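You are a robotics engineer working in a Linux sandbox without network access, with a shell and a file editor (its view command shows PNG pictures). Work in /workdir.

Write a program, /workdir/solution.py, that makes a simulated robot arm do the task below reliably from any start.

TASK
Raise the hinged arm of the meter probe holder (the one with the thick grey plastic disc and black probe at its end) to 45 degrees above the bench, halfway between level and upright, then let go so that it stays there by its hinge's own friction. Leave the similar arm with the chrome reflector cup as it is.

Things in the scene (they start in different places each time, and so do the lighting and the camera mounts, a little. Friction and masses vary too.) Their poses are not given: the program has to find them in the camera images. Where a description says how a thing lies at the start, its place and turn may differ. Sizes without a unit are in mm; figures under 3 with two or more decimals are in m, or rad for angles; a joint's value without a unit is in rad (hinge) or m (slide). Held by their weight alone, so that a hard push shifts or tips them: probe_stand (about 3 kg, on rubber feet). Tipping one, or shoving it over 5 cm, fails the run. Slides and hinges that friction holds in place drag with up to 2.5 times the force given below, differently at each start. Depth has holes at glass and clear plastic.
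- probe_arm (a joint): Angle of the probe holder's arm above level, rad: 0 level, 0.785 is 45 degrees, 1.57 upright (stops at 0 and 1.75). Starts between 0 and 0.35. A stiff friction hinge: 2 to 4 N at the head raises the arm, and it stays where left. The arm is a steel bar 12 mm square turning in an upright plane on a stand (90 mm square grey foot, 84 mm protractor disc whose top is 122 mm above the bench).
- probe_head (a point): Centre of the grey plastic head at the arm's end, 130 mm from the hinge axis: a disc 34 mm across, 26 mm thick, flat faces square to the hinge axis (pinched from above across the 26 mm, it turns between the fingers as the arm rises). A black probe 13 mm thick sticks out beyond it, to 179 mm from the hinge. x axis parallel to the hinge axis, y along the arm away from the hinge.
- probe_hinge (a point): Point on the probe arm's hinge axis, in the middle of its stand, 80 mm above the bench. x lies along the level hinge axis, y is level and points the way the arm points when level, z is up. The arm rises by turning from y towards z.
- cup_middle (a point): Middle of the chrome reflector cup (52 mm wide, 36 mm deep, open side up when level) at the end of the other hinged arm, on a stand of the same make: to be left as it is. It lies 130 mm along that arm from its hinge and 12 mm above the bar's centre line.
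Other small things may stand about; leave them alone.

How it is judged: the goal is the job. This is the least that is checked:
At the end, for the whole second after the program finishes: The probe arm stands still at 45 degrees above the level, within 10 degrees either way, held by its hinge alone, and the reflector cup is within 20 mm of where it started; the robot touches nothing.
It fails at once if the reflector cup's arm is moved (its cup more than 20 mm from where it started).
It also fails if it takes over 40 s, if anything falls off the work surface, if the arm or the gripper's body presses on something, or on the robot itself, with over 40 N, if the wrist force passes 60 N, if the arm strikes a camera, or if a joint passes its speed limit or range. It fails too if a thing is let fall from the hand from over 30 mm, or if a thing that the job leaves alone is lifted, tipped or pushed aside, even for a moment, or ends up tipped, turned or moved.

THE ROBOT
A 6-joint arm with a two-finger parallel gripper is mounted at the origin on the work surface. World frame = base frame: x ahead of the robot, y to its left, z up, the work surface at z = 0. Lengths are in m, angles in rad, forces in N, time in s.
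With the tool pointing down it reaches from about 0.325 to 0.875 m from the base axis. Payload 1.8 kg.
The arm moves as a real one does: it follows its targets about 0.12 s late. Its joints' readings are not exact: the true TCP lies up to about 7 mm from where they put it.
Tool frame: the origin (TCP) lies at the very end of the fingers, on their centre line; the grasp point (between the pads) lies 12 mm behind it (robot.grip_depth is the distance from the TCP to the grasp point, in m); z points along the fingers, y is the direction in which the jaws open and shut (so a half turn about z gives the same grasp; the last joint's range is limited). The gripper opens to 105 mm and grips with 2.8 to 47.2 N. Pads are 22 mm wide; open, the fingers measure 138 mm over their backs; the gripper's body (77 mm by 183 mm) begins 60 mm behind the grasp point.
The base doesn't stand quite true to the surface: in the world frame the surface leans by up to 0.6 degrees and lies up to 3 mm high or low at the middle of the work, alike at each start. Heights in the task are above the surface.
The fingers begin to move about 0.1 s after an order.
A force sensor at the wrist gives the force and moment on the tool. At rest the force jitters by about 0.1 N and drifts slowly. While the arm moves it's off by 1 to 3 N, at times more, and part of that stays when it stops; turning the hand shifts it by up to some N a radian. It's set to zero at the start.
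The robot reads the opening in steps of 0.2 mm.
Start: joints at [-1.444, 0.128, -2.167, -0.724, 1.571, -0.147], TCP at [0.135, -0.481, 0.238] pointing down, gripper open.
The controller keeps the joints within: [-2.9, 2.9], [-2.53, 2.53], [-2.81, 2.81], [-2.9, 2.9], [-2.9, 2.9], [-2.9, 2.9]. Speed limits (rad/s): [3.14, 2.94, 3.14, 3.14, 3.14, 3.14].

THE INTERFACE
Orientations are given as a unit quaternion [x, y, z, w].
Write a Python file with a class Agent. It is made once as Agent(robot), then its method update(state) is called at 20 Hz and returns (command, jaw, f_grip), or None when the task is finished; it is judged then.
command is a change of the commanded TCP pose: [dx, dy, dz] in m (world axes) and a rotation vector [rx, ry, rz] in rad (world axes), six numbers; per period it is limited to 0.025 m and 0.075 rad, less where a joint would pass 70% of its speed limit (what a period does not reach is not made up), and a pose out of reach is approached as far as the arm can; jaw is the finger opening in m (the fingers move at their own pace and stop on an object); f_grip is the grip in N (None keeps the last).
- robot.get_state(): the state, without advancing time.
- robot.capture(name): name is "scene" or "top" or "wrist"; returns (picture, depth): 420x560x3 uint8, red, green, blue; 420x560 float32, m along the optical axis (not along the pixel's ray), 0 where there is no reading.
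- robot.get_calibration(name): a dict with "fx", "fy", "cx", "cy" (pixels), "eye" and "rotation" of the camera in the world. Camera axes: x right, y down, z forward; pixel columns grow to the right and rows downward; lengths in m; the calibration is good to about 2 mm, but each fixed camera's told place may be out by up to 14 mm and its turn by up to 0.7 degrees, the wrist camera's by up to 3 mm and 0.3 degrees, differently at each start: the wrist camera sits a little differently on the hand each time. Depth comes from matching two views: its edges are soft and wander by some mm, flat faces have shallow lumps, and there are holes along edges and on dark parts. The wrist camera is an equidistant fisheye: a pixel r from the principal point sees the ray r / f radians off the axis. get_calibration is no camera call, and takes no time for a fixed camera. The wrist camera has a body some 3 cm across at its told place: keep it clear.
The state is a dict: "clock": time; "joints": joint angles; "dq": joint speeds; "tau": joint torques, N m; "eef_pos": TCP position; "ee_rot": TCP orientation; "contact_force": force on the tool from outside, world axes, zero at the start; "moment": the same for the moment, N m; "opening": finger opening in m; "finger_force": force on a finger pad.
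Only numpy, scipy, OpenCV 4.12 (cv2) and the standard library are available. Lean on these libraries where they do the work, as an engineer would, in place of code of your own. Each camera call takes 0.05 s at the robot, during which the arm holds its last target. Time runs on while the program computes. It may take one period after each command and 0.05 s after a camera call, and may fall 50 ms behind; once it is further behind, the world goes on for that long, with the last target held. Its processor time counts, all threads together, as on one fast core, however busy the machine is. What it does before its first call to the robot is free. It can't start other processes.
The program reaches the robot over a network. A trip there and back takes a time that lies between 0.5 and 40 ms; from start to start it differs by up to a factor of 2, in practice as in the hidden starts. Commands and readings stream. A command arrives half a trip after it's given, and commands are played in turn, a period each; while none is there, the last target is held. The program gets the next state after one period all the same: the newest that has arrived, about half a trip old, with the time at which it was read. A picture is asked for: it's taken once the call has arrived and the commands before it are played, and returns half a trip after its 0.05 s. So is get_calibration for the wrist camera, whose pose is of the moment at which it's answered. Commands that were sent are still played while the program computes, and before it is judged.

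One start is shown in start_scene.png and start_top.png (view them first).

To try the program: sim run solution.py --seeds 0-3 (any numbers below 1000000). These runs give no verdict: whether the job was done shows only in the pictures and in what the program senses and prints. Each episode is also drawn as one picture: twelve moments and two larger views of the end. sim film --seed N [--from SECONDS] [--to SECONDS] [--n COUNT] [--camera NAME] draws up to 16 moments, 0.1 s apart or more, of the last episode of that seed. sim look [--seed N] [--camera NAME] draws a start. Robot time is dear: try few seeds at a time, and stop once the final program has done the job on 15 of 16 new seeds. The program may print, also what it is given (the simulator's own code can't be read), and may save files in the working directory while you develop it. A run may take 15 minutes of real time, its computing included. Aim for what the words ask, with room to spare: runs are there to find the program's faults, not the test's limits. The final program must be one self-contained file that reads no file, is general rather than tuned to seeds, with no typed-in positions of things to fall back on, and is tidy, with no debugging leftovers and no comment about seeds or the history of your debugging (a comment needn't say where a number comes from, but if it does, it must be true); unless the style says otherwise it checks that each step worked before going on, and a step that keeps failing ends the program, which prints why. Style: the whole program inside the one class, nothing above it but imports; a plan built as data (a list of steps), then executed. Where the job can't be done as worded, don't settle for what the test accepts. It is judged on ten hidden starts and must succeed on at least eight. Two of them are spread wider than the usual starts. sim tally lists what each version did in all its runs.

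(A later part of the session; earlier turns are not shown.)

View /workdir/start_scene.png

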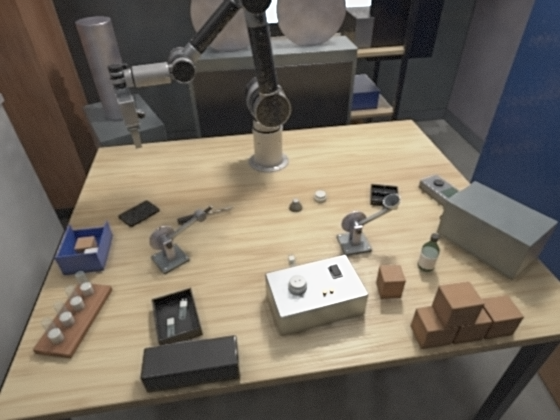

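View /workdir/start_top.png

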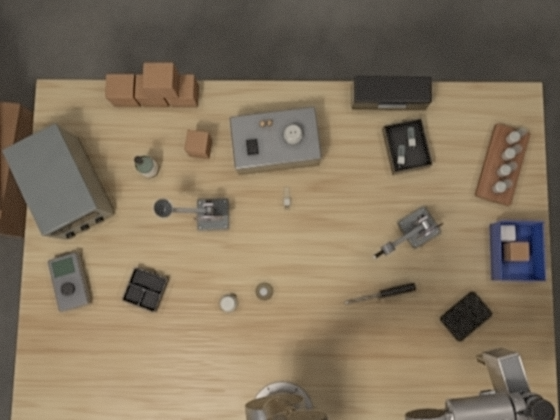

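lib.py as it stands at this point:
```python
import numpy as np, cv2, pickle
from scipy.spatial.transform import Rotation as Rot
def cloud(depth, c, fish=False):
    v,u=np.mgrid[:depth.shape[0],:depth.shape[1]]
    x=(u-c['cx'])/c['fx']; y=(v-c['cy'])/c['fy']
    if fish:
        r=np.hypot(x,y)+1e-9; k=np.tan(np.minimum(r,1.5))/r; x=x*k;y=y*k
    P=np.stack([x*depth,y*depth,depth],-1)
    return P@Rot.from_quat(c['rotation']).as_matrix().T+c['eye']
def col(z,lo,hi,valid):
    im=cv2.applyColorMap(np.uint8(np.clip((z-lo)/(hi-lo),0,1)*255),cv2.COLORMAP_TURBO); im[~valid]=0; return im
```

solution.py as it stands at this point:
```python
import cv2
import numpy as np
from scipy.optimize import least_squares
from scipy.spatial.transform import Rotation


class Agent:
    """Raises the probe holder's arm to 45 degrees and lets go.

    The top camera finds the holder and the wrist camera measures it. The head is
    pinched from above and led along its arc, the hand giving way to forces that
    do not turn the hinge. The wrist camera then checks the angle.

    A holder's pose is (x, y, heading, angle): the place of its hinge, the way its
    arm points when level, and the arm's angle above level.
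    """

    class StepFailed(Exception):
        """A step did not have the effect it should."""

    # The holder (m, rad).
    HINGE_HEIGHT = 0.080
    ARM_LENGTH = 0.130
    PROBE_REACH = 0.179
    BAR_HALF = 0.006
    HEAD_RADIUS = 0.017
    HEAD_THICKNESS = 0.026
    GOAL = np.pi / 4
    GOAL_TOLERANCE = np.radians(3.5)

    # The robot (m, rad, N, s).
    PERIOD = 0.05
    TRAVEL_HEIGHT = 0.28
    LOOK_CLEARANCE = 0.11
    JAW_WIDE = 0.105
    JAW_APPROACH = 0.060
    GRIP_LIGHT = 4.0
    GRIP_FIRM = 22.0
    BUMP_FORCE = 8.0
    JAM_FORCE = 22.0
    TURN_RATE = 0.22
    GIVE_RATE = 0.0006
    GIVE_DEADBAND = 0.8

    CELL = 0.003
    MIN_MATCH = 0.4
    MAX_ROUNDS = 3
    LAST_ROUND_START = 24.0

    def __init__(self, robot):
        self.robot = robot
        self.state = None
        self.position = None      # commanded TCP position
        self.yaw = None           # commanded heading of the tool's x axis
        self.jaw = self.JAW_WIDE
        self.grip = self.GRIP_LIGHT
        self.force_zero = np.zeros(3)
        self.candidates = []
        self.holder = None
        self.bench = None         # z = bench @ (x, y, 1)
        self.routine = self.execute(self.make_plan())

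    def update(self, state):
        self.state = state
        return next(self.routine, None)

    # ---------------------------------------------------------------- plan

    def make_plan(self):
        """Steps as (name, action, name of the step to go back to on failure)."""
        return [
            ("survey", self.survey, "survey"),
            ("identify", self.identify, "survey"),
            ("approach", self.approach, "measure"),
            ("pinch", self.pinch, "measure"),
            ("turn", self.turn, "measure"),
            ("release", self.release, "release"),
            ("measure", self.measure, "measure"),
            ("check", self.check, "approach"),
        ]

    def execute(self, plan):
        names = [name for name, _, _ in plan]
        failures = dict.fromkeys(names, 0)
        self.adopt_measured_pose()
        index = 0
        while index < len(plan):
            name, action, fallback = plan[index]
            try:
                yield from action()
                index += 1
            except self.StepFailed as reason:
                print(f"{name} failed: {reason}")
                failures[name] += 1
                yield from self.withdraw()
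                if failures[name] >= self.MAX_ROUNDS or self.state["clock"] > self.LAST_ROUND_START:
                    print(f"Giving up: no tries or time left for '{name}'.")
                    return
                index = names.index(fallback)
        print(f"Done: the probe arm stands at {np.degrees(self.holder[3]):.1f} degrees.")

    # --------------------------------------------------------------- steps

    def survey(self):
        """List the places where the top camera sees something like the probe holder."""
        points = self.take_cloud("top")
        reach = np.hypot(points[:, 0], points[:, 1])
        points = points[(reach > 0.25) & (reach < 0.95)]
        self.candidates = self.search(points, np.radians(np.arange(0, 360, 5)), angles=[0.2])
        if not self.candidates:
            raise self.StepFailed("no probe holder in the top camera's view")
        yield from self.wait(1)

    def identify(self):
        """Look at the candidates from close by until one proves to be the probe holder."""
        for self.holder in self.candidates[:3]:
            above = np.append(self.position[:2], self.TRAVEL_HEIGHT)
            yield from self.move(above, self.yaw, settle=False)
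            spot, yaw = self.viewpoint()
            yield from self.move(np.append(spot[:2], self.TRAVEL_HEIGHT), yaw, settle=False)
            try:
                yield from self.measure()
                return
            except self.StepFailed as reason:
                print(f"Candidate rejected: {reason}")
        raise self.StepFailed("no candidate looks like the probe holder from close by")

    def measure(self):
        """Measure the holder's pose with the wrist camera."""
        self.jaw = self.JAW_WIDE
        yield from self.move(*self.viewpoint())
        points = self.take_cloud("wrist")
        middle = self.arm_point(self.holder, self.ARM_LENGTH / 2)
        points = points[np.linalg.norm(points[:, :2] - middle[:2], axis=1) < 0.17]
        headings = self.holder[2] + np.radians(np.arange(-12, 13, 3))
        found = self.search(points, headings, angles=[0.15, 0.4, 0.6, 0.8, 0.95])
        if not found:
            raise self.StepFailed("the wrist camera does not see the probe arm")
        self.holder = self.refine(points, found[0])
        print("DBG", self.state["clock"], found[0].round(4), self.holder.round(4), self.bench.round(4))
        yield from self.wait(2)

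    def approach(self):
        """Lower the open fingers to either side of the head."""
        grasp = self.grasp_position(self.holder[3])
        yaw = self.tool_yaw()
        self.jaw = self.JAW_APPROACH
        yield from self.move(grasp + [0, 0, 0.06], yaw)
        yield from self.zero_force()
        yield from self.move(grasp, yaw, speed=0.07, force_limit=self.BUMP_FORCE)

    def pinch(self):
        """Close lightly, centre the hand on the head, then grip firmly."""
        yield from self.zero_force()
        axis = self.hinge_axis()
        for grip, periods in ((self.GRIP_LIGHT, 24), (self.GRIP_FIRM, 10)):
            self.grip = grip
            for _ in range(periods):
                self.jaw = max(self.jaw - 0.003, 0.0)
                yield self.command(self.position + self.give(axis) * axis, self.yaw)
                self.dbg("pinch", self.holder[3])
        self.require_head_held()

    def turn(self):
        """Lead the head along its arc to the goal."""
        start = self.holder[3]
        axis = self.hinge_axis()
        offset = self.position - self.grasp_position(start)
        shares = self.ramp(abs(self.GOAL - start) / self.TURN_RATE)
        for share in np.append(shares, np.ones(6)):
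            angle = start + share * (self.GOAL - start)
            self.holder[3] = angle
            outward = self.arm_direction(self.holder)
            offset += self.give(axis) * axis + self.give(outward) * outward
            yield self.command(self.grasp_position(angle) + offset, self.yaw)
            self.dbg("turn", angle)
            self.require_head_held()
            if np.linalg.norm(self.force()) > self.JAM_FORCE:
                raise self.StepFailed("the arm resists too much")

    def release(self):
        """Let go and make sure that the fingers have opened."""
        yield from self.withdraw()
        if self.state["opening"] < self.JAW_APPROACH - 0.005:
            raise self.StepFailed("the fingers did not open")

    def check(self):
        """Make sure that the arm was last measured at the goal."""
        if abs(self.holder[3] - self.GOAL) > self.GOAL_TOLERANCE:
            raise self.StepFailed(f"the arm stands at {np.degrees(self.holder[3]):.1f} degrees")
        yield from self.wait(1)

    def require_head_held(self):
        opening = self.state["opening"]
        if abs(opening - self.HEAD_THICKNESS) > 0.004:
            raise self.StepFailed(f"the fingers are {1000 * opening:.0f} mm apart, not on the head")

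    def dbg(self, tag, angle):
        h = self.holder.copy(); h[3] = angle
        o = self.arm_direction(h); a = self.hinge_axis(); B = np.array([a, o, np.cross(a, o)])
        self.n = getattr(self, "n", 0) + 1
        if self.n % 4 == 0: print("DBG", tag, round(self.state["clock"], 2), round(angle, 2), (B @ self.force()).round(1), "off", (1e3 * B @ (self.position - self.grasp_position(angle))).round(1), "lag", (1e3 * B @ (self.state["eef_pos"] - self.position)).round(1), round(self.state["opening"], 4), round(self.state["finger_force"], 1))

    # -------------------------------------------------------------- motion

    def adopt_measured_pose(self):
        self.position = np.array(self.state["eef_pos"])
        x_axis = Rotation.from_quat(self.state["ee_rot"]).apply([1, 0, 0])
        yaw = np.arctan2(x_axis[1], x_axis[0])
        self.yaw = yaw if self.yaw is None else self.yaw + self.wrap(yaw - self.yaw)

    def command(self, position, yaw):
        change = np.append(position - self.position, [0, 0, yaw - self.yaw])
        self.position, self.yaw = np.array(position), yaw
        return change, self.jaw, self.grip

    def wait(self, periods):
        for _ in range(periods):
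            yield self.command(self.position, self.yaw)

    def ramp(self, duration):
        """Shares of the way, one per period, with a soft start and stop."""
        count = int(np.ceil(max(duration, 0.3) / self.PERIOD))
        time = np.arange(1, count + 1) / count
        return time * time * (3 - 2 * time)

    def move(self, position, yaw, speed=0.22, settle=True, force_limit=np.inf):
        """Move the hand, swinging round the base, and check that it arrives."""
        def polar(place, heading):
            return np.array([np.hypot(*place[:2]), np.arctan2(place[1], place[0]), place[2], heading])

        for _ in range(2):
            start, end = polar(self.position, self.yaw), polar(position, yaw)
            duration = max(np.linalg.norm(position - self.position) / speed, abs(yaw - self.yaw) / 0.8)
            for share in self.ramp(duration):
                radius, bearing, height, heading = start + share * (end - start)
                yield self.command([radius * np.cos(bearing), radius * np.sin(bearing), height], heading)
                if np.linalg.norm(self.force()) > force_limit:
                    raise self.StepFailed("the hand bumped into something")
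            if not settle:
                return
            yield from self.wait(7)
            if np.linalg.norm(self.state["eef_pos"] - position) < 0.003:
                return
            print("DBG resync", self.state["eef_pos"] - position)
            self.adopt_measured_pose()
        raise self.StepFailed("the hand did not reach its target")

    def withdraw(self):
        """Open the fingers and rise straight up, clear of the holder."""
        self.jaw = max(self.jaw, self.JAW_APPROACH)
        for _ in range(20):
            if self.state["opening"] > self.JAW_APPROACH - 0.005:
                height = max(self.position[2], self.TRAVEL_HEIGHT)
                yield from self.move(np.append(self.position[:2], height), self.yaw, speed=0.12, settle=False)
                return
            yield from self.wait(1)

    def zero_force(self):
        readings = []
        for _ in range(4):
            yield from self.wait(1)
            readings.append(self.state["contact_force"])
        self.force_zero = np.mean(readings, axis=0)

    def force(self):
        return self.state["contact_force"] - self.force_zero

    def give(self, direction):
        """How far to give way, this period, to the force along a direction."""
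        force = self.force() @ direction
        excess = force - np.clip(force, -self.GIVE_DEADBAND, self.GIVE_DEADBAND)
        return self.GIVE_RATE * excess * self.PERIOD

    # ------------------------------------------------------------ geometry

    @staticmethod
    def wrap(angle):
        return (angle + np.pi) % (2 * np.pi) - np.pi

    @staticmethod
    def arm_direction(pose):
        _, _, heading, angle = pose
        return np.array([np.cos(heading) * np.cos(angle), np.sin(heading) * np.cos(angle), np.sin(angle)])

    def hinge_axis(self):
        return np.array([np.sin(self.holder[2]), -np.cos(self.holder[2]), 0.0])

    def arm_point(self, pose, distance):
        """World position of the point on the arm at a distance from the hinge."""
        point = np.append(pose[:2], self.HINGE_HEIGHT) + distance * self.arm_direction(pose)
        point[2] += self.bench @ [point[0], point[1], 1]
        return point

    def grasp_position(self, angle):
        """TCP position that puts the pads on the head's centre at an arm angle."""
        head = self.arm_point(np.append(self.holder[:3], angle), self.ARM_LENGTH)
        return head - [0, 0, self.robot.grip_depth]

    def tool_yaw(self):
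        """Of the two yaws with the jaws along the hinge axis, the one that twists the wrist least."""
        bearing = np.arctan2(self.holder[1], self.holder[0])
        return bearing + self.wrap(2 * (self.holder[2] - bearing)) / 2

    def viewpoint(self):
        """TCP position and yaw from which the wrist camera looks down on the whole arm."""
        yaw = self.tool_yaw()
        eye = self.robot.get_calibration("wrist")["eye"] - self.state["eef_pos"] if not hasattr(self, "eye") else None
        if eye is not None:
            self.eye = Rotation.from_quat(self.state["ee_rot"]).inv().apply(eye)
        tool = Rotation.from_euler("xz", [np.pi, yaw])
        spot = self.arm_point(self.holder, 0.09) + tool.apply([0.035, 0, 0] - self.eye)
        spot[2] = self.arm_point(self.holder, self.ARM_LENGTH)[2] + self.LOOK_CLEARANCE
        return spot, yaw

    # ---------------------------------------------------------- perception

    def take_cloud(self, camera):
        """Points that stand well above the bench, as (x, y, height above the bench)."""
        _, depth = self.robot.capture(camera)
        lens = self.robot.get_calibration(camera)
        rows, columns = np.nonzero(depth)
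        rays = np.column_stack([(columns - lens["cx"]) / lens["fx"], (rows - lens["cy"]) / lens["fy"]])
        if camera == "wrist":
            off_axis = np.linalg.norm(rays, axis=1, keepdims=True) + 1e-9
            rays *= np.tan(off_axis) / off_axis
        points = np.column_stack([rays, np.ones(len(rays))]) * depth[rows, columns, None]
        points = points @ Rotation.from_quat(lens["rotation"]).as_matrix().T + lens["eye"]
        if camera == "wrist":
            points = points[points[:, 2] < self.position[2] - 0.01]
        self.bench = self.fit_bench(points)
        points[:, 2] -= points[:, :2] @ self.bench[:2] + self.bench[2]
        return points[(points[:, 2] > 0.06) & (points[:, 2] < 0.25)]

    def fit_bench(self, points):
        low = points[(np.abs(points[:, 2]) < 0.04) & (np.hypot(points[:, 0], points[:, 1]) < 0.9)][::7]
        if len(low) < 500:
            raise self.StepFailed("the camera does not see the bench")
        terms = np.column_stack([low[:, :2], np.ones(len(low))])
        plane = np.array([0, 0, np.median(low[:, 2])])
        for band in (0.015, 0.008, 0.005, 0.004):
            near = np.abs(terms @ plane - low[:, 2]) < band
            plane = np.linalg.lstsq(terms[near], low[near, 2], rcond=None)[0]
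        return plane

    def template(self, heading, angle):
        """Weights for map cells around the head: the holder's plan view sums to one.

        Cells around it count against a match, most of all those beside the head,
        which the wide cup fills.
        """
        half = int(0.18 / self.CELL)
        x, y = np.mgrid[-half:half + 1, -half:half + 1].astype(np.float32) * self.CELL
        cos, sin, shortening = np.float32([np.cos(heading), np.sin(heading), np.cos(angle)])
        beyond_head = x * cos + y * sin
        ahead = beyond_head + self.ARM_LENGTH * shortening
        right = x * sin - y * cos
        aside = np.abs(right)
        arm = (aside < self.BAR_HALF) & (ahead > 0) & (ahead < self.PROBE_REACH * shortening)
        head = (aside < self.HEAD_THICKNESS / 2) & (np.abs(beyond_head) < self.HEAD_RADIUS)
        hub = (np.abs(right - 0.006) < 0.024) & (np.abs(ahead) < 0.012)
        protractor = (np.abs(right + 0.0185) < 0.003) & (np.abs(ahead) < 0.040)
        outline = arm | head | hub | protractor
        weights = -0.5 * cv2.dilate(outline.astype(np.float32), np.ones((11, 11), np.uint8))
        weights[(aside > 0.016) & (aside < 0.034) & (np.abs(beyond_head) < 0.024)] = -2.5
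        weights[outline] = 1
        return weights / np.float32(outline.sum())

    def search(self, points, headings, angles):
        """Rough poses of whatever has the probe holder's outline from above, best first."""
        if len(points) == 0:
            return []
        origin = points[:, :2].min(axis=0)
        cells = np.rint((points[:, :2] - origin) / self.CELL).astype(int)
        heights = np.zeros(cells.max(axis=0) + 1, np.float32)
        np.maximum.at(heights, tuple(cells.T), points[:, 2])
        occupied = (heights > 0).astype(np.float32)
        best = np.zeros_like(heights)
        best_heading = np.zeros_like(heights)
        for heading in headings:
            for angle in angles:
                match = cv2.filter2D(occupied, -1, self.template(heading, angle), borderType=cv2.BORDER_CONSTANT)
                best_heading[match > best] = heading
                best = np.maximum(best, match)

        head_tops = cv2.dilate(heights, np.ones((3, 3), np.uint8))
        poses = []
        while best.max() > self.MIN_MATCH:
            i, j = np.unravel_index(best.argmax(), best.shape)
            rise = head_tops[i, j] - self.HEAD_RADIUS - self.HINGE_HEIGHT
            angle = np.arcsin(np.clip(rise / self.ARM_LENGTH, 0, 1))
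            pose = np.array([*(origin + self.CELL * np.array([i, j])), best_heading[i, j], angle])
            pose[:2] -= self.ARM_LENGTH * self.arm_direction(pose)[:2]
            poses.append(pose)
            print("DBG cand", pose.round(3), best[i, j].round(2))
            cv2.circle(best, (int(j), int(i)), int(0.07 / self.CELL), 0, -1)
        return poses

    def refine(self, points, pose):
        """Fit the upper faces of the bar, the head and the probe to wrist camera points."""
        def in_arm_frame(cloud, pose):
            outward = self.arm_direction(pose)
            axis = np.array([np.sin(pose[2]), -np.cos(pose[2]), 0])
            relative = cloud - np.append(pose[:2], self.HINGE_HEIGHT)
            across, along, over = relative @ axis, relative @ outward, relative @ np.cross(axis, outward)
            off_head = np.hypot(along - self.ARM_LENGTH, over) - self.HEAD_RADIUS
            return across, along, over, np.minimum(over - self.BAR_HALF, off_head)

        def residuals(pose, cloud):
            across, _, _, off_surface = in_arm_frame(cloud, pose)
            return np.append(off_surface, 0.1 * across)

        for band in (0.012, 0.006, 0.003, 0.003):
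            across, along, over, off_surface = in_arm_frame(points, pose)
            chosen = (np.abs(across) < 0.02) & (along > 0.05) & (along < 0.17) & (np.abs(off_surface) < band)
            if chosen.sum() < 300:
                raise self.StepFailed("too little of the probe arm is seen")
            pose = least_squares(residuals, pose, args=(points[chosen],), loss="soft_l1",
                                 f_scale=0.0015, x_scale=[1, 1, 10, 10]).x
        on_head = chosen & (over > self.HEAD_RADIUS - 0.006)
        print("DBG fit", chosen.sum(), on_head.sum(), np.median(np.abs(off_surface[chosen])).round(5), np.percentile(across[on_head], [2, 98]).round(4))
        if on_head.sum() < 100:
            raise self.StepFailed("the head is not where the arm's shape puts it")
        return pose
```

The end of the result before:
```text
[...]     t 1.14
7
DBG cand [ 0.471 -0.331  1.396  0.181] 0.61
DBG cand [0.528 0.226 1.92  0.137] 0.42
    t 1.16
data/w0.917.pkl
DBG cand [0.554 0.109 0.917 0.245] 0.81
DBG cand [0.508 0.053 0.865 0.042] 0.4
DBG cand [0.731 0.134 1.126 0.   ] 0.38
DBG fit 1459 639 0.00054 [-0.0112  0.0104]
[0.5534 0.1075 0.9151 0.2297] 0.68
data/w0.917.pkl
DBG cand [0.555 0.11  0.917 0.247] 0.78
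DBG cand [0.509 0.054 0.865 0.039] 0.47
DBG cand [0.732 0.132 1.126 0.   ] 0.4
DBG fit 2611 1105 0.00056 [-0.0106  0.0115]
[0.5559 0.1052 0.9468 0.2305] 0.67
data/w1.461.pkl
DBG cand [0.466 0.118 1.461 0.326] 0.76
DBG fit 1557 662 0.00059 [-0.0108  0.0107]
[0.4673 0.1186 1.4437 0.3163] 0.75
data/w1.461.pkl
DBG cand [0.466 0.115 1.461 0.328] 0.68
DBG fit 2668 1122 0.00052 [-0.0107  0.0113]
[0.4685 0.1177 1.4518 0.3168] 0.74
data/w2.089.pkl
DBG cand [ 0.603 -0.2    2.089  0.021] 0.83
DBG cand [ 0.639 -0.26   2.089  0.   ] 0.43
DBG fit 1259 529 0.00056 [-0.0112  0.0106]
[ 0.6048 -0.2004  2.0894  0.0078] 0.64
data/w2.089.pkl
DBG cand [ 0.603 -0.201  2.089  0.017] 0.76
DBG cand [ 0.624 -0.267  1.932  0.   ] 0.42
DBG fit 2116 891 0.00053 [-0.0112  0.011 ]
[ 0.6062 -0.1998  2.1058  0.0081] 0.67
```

```bash
cd /workdir; python3 - <<'E'
s=open('solution.py').read()
s=s.replace("    MIN_MATCH = 0.4\n","    FAR_MATCH = 0.3\n    NEAR_MATCH = 0.5\n")
s=s.replace("angles=[0.2])","[0.2], self.FAR_MATCH)").replace("angles=[0.15, 0.4, 0.6, 0.8, 0.95])","[0.15, 0.4, 0.6, 0.8, 0.95], self.NEAR_MATCH)")
s=s.replace("headings, angles):","headings, angles, min_match):").replace("self.MIN_MATCH","min_match")
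s=s.replace('''        if on_head.sum() < 100:
            raise self.StepFailed("the head is not where the arm's shape puts it")
''','''        beside_head = ((np.abs(across) > 0.018) & (np.abs(across) < 0.03)
                       & (np.abs(along - self.ARM_LENGTH) < 0.02) & (over > 0))
        print("DBG beside", beside_head.sum())
        if on_head.sum() < 100 or beside_head.sum() > 0.15 * on_head.sum():
            raise self.StepFailed("the arm's end is not shaped like the probe head")
''')
open('solution.py','w').write(s)
E
sim run solution.py --seeds 0-2
```

```text
seed 0: ran (15.32 s, 0.45 s of it while the program computed)
  peaks (forces smoothed over 0.04 s; joint_speed as a share of its limit): {'wrist_N': 13.66, 'joint_speed': 0.23}
  printed:
    DBG cand [0.475 0.125 1.396 0.317] 0.59
    DBG cand [0.886 0.264 1.658 0.   ] 0.36
    DBG cand [ 0.9   -0.214  4.538  0.   ] 0.34
    DBG cand [ 0.592 -0.202  1.571  0.   ] 0.33
    DBG cand [0.866 0.413 4.887 0.49 ] 0.31
    DBG cand [0.501 0.284 4.538 0.   ] 0.31
    DBG cand [0.469 0.112 1.449 0.328] 0.79
    DBG fit 2072 883 0.00057 [-0.0109  0.0108]
    DBG beside 0
    DBG 4.775 [0.4694 0.112  1.4486 0.328 ] [0.47   0.1128 1.4411 0.316 ] [-0.0046  0.0055  0.0124]
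    DBG pinch 7.71 0.32 [-0.  -0.   0.1] off [ 0.  0. -0.] lag [-0.1 -0.4  0.4] 0.0565 0.0
    DBG pinch 7.91 0.32 [ 0.1 -0.2 -0.1] off [ 0.  0. -0.] lag [-0.1 -0.4  0.4] 0.045 0.0
    DBG pinch 8.11 0.32 [ 0.3 -0.1 -0.1] off [ 0.  0. -0.] lag [-0.1 -0.4  0.4] 0.033 0.0
    DBG pinch 8.31 0.32 [-7.3  4.3  3.3] off [-0.4  0.  -0. ] lag [-0.1 -0.4  0.1] 0.0261 4.0
    DBG pinch 8.51 0.32 [-5.2  6.2  2.4] off [-1.1 -0.   0. ] lag [ 0.4 -0.4  0. ] 0.0261 4.0
    DBG pinch 8.71 0.32 [-3.2  6.7  2.2] off [-1.5 -0.   0. ] lag [ 0.7 -0.5  0.1] 0.0261 4.0
    DBG pinch 8.91 0.32 [-2.4  7.3  2. ] off [-1.7 -0.   0. ] lag [ 0.9 -0.5  0.1] 0.0259 22.0
    DBG pinch 9.11 0.32 [-2.   7.7  1.9] off [-1.9 -0.   0. ] lag [ 1.  -0.5  0.1] 0.0259 22.0
    DBG turn 9.31 0.32 [-1.1  6.8  0.3] off [-2.   0.4 -0. ] lag [ 1.1 -0.9 -0.2] 0.0259 22.0
    DBG turn 9.51 0.34 [ 0.6 -1.5 -6.9] off [-2.   0.9 -0. ] lag [ 1.  -1.3 -2.1] 0.0259 22.0
    DBG turn 9.71 0.38 [ 3.9 -9.2 -6.5] off [-1.7  0.4 -0. ] lag [-0.2 -0.7 -3.4] 0.0259 22.0
    DBG turn 9.91 0.43 [  3.4 -10.9  -6.5] off [-1.4 -0.8 -0. ] lag [-1.8  1.4 -5.5] 0.0259 22.0
    DBG turn 10.11 0.49 [ 2.3 -7.2 -6.2] off [-1.1 -1.9  0. ] lag [-2.4  2.4 -6.7] 0.0259 22.0
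    DBG turn 10.31 0.56 [-3.2 -1.  -6.1] off [-1.1 -2.3  0.2] lag [-1.7  2.3 -6.4] 0.0259 22.0
    DBG turn 10.51 0.62 [-3.5  0.1 -5.8] off [-1.5 -2.3  0.3] lag [-0.3  1.6 -5.2] 0.0259 22.0
    DBG turn 10.71 0.68 [-2.7 -0.8 -5.6] off [-1.7 -2.3  0.5] lag [-0.1  1.1 -4.5] 0.0259 22.0
    DBG turn 10.91 0.73 [-1.9 -1.3 -6. ] off [-2.  -2.3  0.6] lag [ 0.2  0.7 -3.3] 0.0259 22.0
    DBG turn 11.11 0.77 [-1.6 -2.9 -6. ] off [-2.1 -2.4  0.7] lag [ 0.3  0.5 -1.9] 0.0259 22.0
    DBG turn 11.31 0.78 [-0.9 -3.3 -6. ] off [-2.2 -2.6  0.7] lag [ 0.3  0.6 -0.2] 0.0259 22.0
    DBG turn 11.51 0.79 [-0.6 -1.7 -6.5] off [-2.2 -2.9  0.7] lag [0.3 0.7 1. ] 0.0259 22.0
    DBG cand [0.47  0.113 1.441 0.79 ] 0.75
    DBG fit 1612 636 0.00062 [-0.011   0.0111]
    DBG beside 0
    DBG 13.6583 [0.4699 0.1129 1.4411 0.7905] [0.4714 0.1133 1.4548 0.7764] [-0.0036  0.0048  0.0131]
    Done: the probe arm stands at 44.5 degrees.
seed 1: ran (17.41 s, 0.44 s of it while the program computed)
  peaks (forces smoothed over 0.04 s; joint_speed as a share of its limit): {'wrist_N': 11.44, 'joint_speed': 0.32}
  printed:
    DBG cand [ 0.594 -0.183  2.094  0.   ] 0.55
    DBG cand [0.873 0.294 1.745 0.   ] 0.38
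    DBG cand [ 0.524 -0.06   5.236  0.   ] 0.34
    DBG cand [ 0.604 -0.2    2.094  0.022] 0.8
    DBG fit 2549 960 0.00051 [-0.011   0.0105]
    DBG beside 0
    DBG 4.075 [ 0.6042 -0.2004  2.0944  0.0221] [ 0.6055 -0.2003  2.1005  0.008 ] [0.0035 0.0041 0.0072]
    DBG pinch 6.86 0.01 [0.2 0.3 0. ] off [0. 0. 0.] lag [-0.3 -0.4  0.4] 0.0565 0.0
    DBG pinch 7.06 0.01 [ 0.   0.3 -0. ] off [0. 0. 0.] lag [-0.3 -0.4  0.4] 0.045 0.0
    DBG pinch 7.26 0.01 [-0.   0.1  0. ] off [0. 0. 0.] lag [-0.3 -0.4  0.4] 0.033 0.0
    DBG pinch 7.46 0.01 [-4.4 -1.6  2.4] off [-0.2 -0.   0. ] lag [-0.4 -0.3  0.2] 0.0261 4.0
    DBG pinch 7.66 0.01 [-3.4  2.7  3.7] off [-0.7 -0.   0. ] lag [-0.  -0.4  0.2] 0.0261 4.0
    DBG pinch 7.86 0.01 [1.5 0.3 1.4] off [-0.7 -0.   0. ] lag [-0.2 -0.4  0.2] 0.0261 4.0
    DBG pinch 8.06 0.01 [ 1.7 -1.8 -4.6] off [-0.6 -0.   0. ] lag [-0.3 -0.4  0.4] 0.0259 22.0
    DBG pinch 8.26 0.01 [ 1.2 -1.7 -5.4] off [-0.5  0.  -0. ] lag [-0.4 -0.4  0.6] 0.0259 22.0
    DBG turn 8.46 0.01 [ 0.8 -1.2 -5.7] off [-0.5 -0.   0. ] lag [-0.4 -0.4  0.5] 0.0259 22.0
    DBG turn 8.66 0.02 [-2.   1.8 -6.9] off [-0.5 -0.1  0. ] lag [-0.3 -0.5 -0.5] 0.0259 22.0
    DBG turn 8.86 0.05 [ 0.6 -4.9 -7. ] off [-0.6 -0.1  0. ] lag [-0.3 -0.4 -1.4] 0.0259 22.0
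    DBG turn 9.06 0.09 [ 3.9 -6.  -7.4] off [-0.5 -0.8  0. ] lag [-1.   0.4 -2.5] 0.0259 22.0
    DBG turn 9.26 0.13 [ 4.5 -8.4 -6.5] off [-0.1 -1.5  0.1] lag [-2.6  1.6 -4.6] 0.0259 22.0
    DBG turn 9.46 0.19 [ 3.3 -4.3 -7.3] off [ 0.3 -2.2  0.2] lag [-3.2  2.4 -6.4] 0.0259 22.0
    DBG turn 9.66 0.24 [-2.1  3.2 -6.9] off [ 0.4 -2.3  0.3] lag [-2.7  2.1 -7.6] 0.0259 22.0
    DBG turn 9.86 0.31 [-1.8  3.  -6.9] off [ 0.3 -2.1  0.4] lag [-1.7  1.1 -7. ] 0.0259 22.0
    DBG turn 10.06 0.37 [-1.9  2.6 -6.7] off [ 0.1 -1.8  0.6] lag [-1.3  0.7 -6.6] 0.0259 22.0
    DBG turn 10.26 0.44 [-2.6  0.9 -6.4] off [-0.1 -1.7  0.7] lag [-0.9  0.2 -5.8] 0.0259 22.0
    DBG turn 10.46 0.5 [-3.2 -0.5 -6.9] off [-0.3 -1.7  0.8] lag [-0.4 -0.1 -5. ] 0.0259 22.0
    DBG turn 10.66 0.56 [-3.  -3.  -6.9] off [-0.6 -1.8  0.9] lag [-0.2 -0.1 -4.2] 0.0259 22.0
    DBG turn 10.86 0.62 [-1.8 -3.4 -7. ] off [-0.8 -2.   1. ] lag [-0.1  0.2 -3.7] 0.0259 22.0
    DBG turn 11.06 0.67 [-1.8 -2.8 -7. ] off [-0.9 -2.3  1.1] lag [-0.   0.4 -3.3] 0.0259 22.0
    DBG turn 11.26 0.72 [-0.7 -1.9 -6.8] off [-1.  -2.5  1.2] lag [ 0.   0.5 -2.7] 0.0259 22.0
    DBG turn 11.46 0.75 [-0.6 -1.5 -6.9] off [-1.  -2.6  1.3] lag [-0.   0.4 -1.9] 0.0259 22.0
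    DBG turn 11.66 0.77 [-0.7 -0.9 -6.7] off [-1.  -2.6  1.4] lag [-0.   0.5 -0.9] 0.0259 22.0
    DBG turn 11.86 0.78 [-0.4 -0.5 -6.9] off [-1.  -2.6  1.4] lag [-0.   0.4  0.3] 0.0259 22.0
    DBG turn 12.06 0.79 [ 0.2 -0.2 -6.9] off [-1.  -2.6  1.4] lag [-0.1  0.4  1. ] 0.0259 22.0
    DBG resync [ 0.00037031 -0.0007649   0.00451221]
    DBG resync [-0.00081939 -0.0003186  -0.00408657]
    measure failed: the hand did not reach its target
    DBG cand [ 0.606 -0.2    2.101  0.768] 0.78
    DBG fit 1750 720 0.00051 [-0.0107  0.0107]
    DBG beside 0
    DBG 15.7583 [ 0.6056 -0.2001  2.1005  0.7675] [ 0.6054 -0.2002  2.1     0.7496] [0.0029 0.0036 0.0076]
    Done: the probe arm stands at 42.9 degrees.
seed 2: ran (23.05 s, 0.38 s of it while the program computed)
  peaks (forces smoothed over 0.04 s; joint_speed as a share of its limit): {'wrist_N': 11.47, 'joint_speed': 0.22}
  printed:
    DBG cand [0.564 0.117 0.873 0.238] 0.54
    DBG cand [ 0.899 -0.204  4.538  0.   ] 0.41
    DBG cand [ 0.518 -0.283  1.134  0.292] 0.35
    DBG cand [ 0.575 -0.172  4.189  0.   ] 0.34
    DBG cand [0.555 0.108 0.925 0.245] 0.77
    DBG fit 2103 877 0.00056 [-0.0113  0.0109]
    DBG beside 0
    DBG 4.9083 [0.5547 0.1084 0.925  0.2445] [0.5535 0.1068 0.9239 0.2293] [0.0013 0.0035 0.0044]
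    DBG pinch 7.86 0.23 [-0.1 -0.2  0.2] off [0. 0. 0.] lag [ 0.3 -0.2  0.5] 0.0571 0.0
    DBG pinch 8.06 0.23 [-0.  -0.2  0. ] off [0. 0. 0.] lag [ 0.2 -0.2  0.5] 0.0455 0.0
    DBG pinch 8.26 0.23 [-0.1 -0.1 -0.2] off [0. 0. 0.] lag [ 0.2 -0.2  0.5] 0.0336 0.0
    DBG pinch 8.46 0.23 [-6.7  3.6  3.7] off [-0.4 -0.   0. ] lag [-0.  -0.1  0.2] 0.0261 4.0
    DBG pinch 8.66 0.23 [-6.6  3.3  3.8] off [-1.1 -0.   0. ] lag [ 0.7 -0.1  0.3] 0.0261 4.0
    DBG pinch 8.86 0.23 [-5.4  5.6  4.4] off [-1.7 -0.   0. ] lag [ 1.2 -0.2  0.3] 0.0261 4.0
    DBG pinch 9.06 0.23 [-5.1  7.   4.9] off [-2.3 -0.   0. ] lag [ 1.8 -0.2  0.3] 0.0259 22.0
    DBG pinch 9.26 0.23 [-4.5  8.3  4.9] off [-2.8 -0.   0. ] lag [ 2.2 -0.3  0.3] 0.0259 22.0
    DBG turn 9.46 0.23 [-4.1  9.2  5.4] off [-3.2  0.5 -0. ] lag [ 2.6 -0.7 -0. ] 0.0259 22.0
    DBG turn 9.66 0.25 [0.8 3.5 1.5] off [-3.3  1.1 -0. ] lag [ 2.5 -1.4 -2.4] 0.0259 22.0
    DBG turn 9.86 0.29 [ 2.9  0.3 -8.5] off [-3.1  1.3 -0.1] lag [ 1.4 -2.2 -4.6] 0.0259 22.0
    DBG turn 10.06 0.33 [ 3.7 -3.9 -7.2] off [-2.9  1.2 -0.1] lag [ 0.7 -1.8 -4.4] 0.0259 22.0
    DBG turn 10.26 0.39 [ 3.9 -8.1 -7.1] off [-2.5  0.6 -0.2] lag [-0.9 -0.7 -5.2] 0.0259 22.0
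    DBG turn 10.46 0.45 [ 3.8 -7.9 -7.4] off [-2.2 -0.3 -0.2] lag [-3.   0.7 -6.4] 0.0261 22.0
    DBG turn 10.66 0.52 [ 3.3 -7.4 -8.8] off [-1.8 -1.2 -0.1] lag [-5.4  2.3 -7.4] 0.0261 22.0
    DBG turn 10.86 0.58 [-1.7 -2.8 -7. ] off [-1.7 -1.7 -0.1] lag [-2.9  2.5 -6.1] 0.0259 22.0
    DBG turn 11.06 0.64 [-3.1 -1.3 -7.2] off [-1.9 -1.9  0.1] lag [-0.7  1.7 -4.8] 0.0259 22.0
    DBG turn 11.26 0.7 [-3.3 -1.5 -7.6] off [-2.2 -1.9  0.2] lag [ 0.2  0.8 -4. ] 0.0259 22.0
    DBG turn 11.46 0.74 [-3.1 -1.7 -7.5] off [-2.5 -2.1  0.2] lag [ 0.4  0.7 -3. ] 0.0259 22.0
    DBG turn 11.66 0.77 [-2.6 -2.  -7.6] off [-2.7 -2.2  0.3] lag [ 0.6  0.7 -1.7] 0.0259 22.0
    DBG turn 11.86 0.78 [-1.3 -2.2 -7.4] off [-2.9 -2.3  0.3] lag [ 0.6  0.7 -0.1] 0.0259 22.0
    DBG turn 12.06 0.79 [-1.  -1.9 -7.6] off [-2.9 -2.5  0.3] lag [0.5 0.7 1. ] 0.0259 22.0
    DBG resync [ 0.0002157  -0.00096938  0.00377011]
    DBG resync [ 0.00012037 -0.00095794 -0.00301238]
    measure failed: the hand did not reach its target
    DBG resync [-0.00167097  0.00128781 -0.00416853]
    DBG resync [0.00103647 0.00162703 0.00430593]
    measure failed: the hand did not reach its target
    DBG cand [0.558 0.113 0.924 0.712] 0.69
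    DBG fit 1608 670 0.00065 [-0.0111  0.0111]
    DBG beside 0
    DBG 17.4583 [0.5577 0.1132 0.9239 0.7125] [0.5543 0.1089 0.9205 0.6932] [0.0023 0.0035 0.0042]
    check failed: the arm stands at 39.7 degrees
    DBG resync [-0.00038707 -0.00424719 -0.00477317]
    DBG resync [0.0010262  0.0028706  0.00526566]
    approach failed: the hand did not reach its target
    DBG resync [-0.00019614  0.00243021  0.00275063]
    DBG resync [-3.10056049e-05 -2.67657747e-03 -3.21247978e-03]
    measure failed: the hand did not reach its target
    Giving up: no tries or time left for 'measure'.
seed 0 drawn, picture: /workdir/pics/film_14_0.png
seed 1 drawn, picture: /workdir/pics/film_14_1.png
seed 2 drawn, picture: /workdir/pics/film_14_2.png
3 run
```

View /workdir/pics/film_14_2.png

```bash
cd /workdir; sim film --seed 2 --from 7.8 --to 13.2 --n 12 --camera wrist
```

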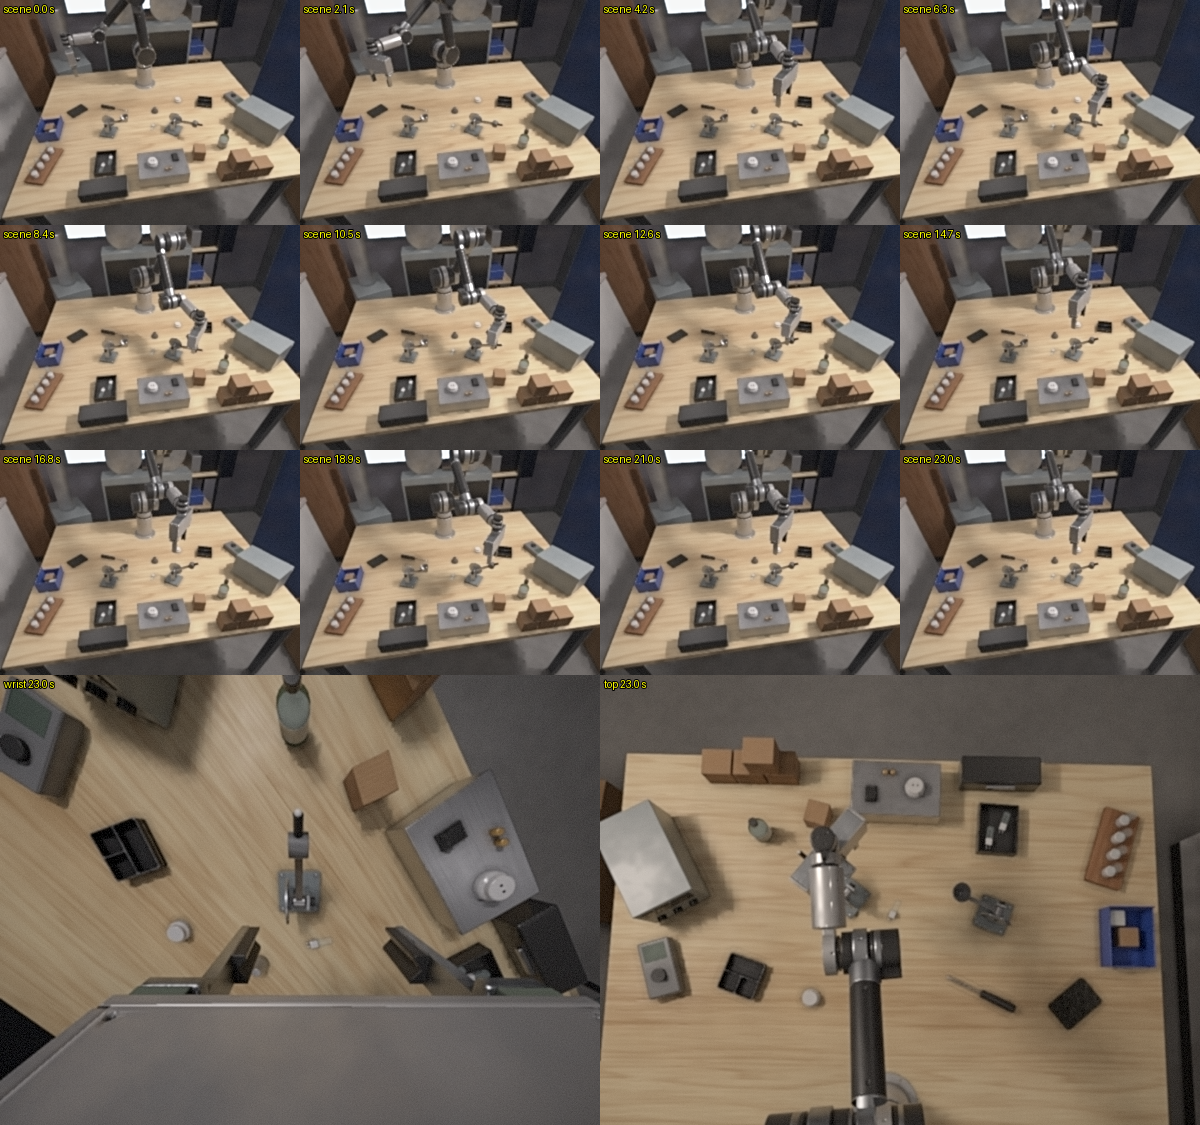

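```text
picture: /workdir/pics/part_0_2.png
```

View /workdir/pics/part_0_2.png

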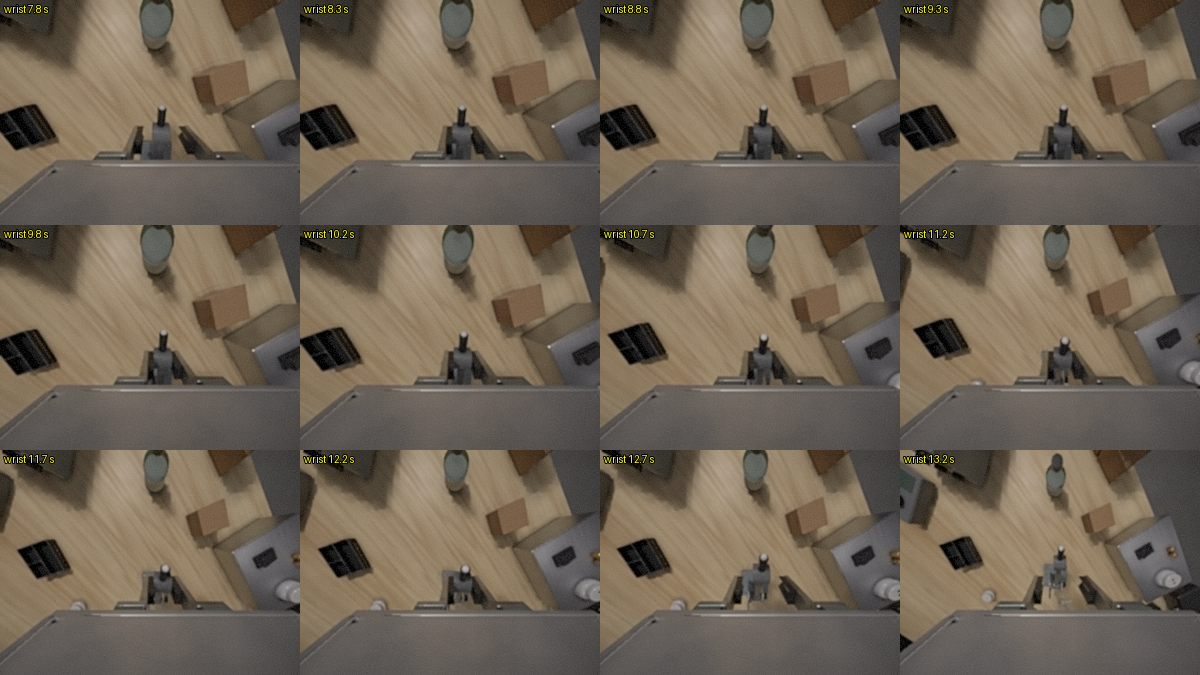

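```bash
cd /workdir; python3 - <<'E'
s=open('solution.py').read()
s=s.replace('''        start = self.holder[3]
''','''        start = self.holder[3]
        self.snap()
''').replace('''        yield from self.withdraw()
        if self.state["opening"] <''','''        yield from self.wait(4)
        self.snap()
        self.jaw = .06
        yield from self.wait(20)
        self.snap()
        import pickle; pickle.dump((self.snaps,self.holder,self.bench),open('/workdir/data/snap.pkl','wb'))
        raise SystemExit
        if self.state["opening"] <''').replace("    def dbg(","""    def snap(self):
        self.snaps = getattr(self,'snaps',[])+[{n:(*self.robot.capture(n),self.robot.get_calibration(n)) for n in ('wrist','scene')}|{'st':self.state}]
    def dbg(""").replace('"off",','"M",(B@self.state["moment"]).round(2),"off",').replace("raise SystemExit","self.routine=iter(()); yield None")
open('dbg.py','w').write(s)
E
sim run dbg.py --seeds 2 | grep -v cand; python3 -c "
from lib import *
S,h,b=pickle.load(open('data/snap.pkl','rb'))
cv2.imwrite('m.png',np.vstack([np.hstack([cv2.resize(s['wrist'][0][130:380,200:400,::-1],None,fx=3,fy=3,interpolation=cv2.INTER_CUBIC) for s in S]),np.hstack([cv2.resize(s['scene'][0][180:280,280:380,::-1],None,fx=6,fy=6,interpolation=cv2.INTER_CUBIC) for s in S])]))"
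```

View /workdir/m.png

```text
seed 2: ran (15.33 s, 0.29 s of it while the program computed)
  peaks (forces smoothed over 0.04 s; joint_speed as a share of its limit): {'wrist_N': 11.49, 'joint_speed': 0.22}
  printed:
    DBG fit 2103 877 0.00056 [-0.0113  0.0109]
    DBG beside 0
    DBG 4.9083 [0.5547 0.1084 0.925  0.2445] [0.5535 0.1068 0.9239 0.2293] [0.0013 0.0035 0.0044]
    DBG pinch 7.86 0.23 [-0.1 -0.2  0.2] M [ 0.03  0.01 -0.02] off [0. 0. 0.] lag [ 0.3 -0.2  0.5] 0.0571 0.0
    DBG pinch 8.06 0.23 [-0.  -0.2  0. ] M [ 0.03  0.01 -0.01] off [0. 0. 0.] lag [ 0.2 -0.2  0.5] 0.0455 0.0
    DBG pinch 8.26 0.23 [-0.1 -0.1 -0.2] M [ 0.04  0.02 -0.01] off [0. 0. 0.] lag [ 0.2 -0.2  0.5] 0.0336 0.0
    DBG pinch 8.46 0.23 [-6.7  3.6  3.7] M [ 0.48  1.29 -0.43] off [-0.4 -0.   0. ] lag [-0.  -0.1  0.2] 0.0261 4.0
    DBG pinch 8.66 0.23 [-6.6  3.3  3.8] M [ 0.43  1.27 -0.4 ] off [-1.1 -0.   0. ] lag [ 0.7 -0.1  0.3] 0.0261 4.0
    DBG pinch 8.86 0.23 [-5.4  5.6  4.4] M [ 0.8   1.08 -0.36] off [-1.7 -0.   0. ] lag [ 1.2 -0.2  0.3] 0.0261 4.0
    DBG pinch 9.06 0.23 [-5.1  7.   4.9] M [ 0.99  1.14 -0.42] off [-2.3 -0.   0. ] lag [ 1.8 -0.2  0.3] 0.0259 22.0
    DBG pinch 9.26 0.23 [-4.5  8.3  4.9] M [ 1.13  1.06 -0.34] off [-2.8 -0.   0. ] lag [ 2.2 -0.3  0.3] 0.0259 22.0
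    DBG turn 9.67 0.23 [-4.   9.2  5.1] M [ 1.26  1.02 -0.26] off [-3.2  0.5 -0. ] lag [ 2.6 -0.7 -0. ] 0.0259 22.0
    DBG turn 9.87 0.25 [0.4 3.6 1.4] M [ 0.48  0.2  -0.01] off [-3.3  1.2 -0. ] lag [ 2.4 -1.4 -2.4] 0.0259 22.0
    DBG turn 10.07 0.29 [ 2.8  0.1 -7.6] M [ 0.86 -0.42  0.17] off [-3.1  1.3 -0.1] lag [ 1.4 -2.2 -4.6] 0.0259 22.0
    DBG turn 10.27 0.33 [ 3.9 -4.6 -7.7] M [ 0.1  -0.44  0.28] off [-2.9  1.2 -0.1] lag [ 0.7 -1.8 -4.4] 0.0259 22.0
    DBG turn 10.47 0.39 [ 3.4 -8.  -7.5] M [-0.43 -0.35  0.42] off [-2.5  0.6 -0.2] lag [-0.9 -0.7 -5.2] 0.0259 22.0
    DBG turn 10.67 0.45 [ 3.9 -7.8 -8.3] M [-0.32 -0.28  0.5 ] off [-2.2 -0.3 -0.2] lag [-3.   0.7 -6.4] 0.0261 22.0
    DBG turn 10.87 0.52 [ 3.  -7.9 -7.7] M [-0.13 -0.14  0.48] off [-1.8 -1.1 -0.2] lag [-5.4  2.3 -7.4] 0.0261 22.0
    DBG turn 11.07 0.58 [-2.1 -2.8 -7. ] M [ 0.72  0.57 -0.19] off [-1.8 -1.7 -0.1] lag [-2.9  2.6 -6.1] 0.0259 22.0
    DBG turn 11.27 0.64 [-3.  -1.3 -7.7] M [ 0.97  0.6  -0.51] off [-2.  -1.9  0. ] lag [-0.6  1.8 -4.8] 0.0259 22.0
    DBG turn 11.47 0.7 [-3.1 -1.6 -7.7] M [ 1.01  0.58 -0.58] off [-2.3 -1.9  0.1] lag [ 0.2  0.8 -4. ] 0.0259 22.0
    DBG turn 11.67 0.74 [-3.1 -2.  -7.8] M [ 1.    0.54 -0.55] off [-2.6 -2.1  0.2] lag [ 0.4  0.7 -3. ] 0.0259 22.0
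    DBG turn 11.87 0.77 [-1.9 -2.  -7.6] M [ 1.01  0.43 -0.46] off [-2.8 -2.2  0.3] lag [ 0.6  0.7 -1.7] 0.0259 22.0
    DBG turn 12.07 0.78 [-1.5 -2.3 -7.6] M [ 1.03  0.35 -0.36] off [-2.9 -2.3  0.3] lag [ 0.6  0.7 -0.1] 0.0259 22.0
    DBG turn 12.27 0.79 [-0.8 -1.5 -7.5] M [ 1.13  0.26 -0.25] off [-3.  -2.5  0.3] lag [0.5 0.8 0.9] 0.0259 22.0
seed 2 drawn, picture: /workdir/pics/film_15_2.png
1 run
```

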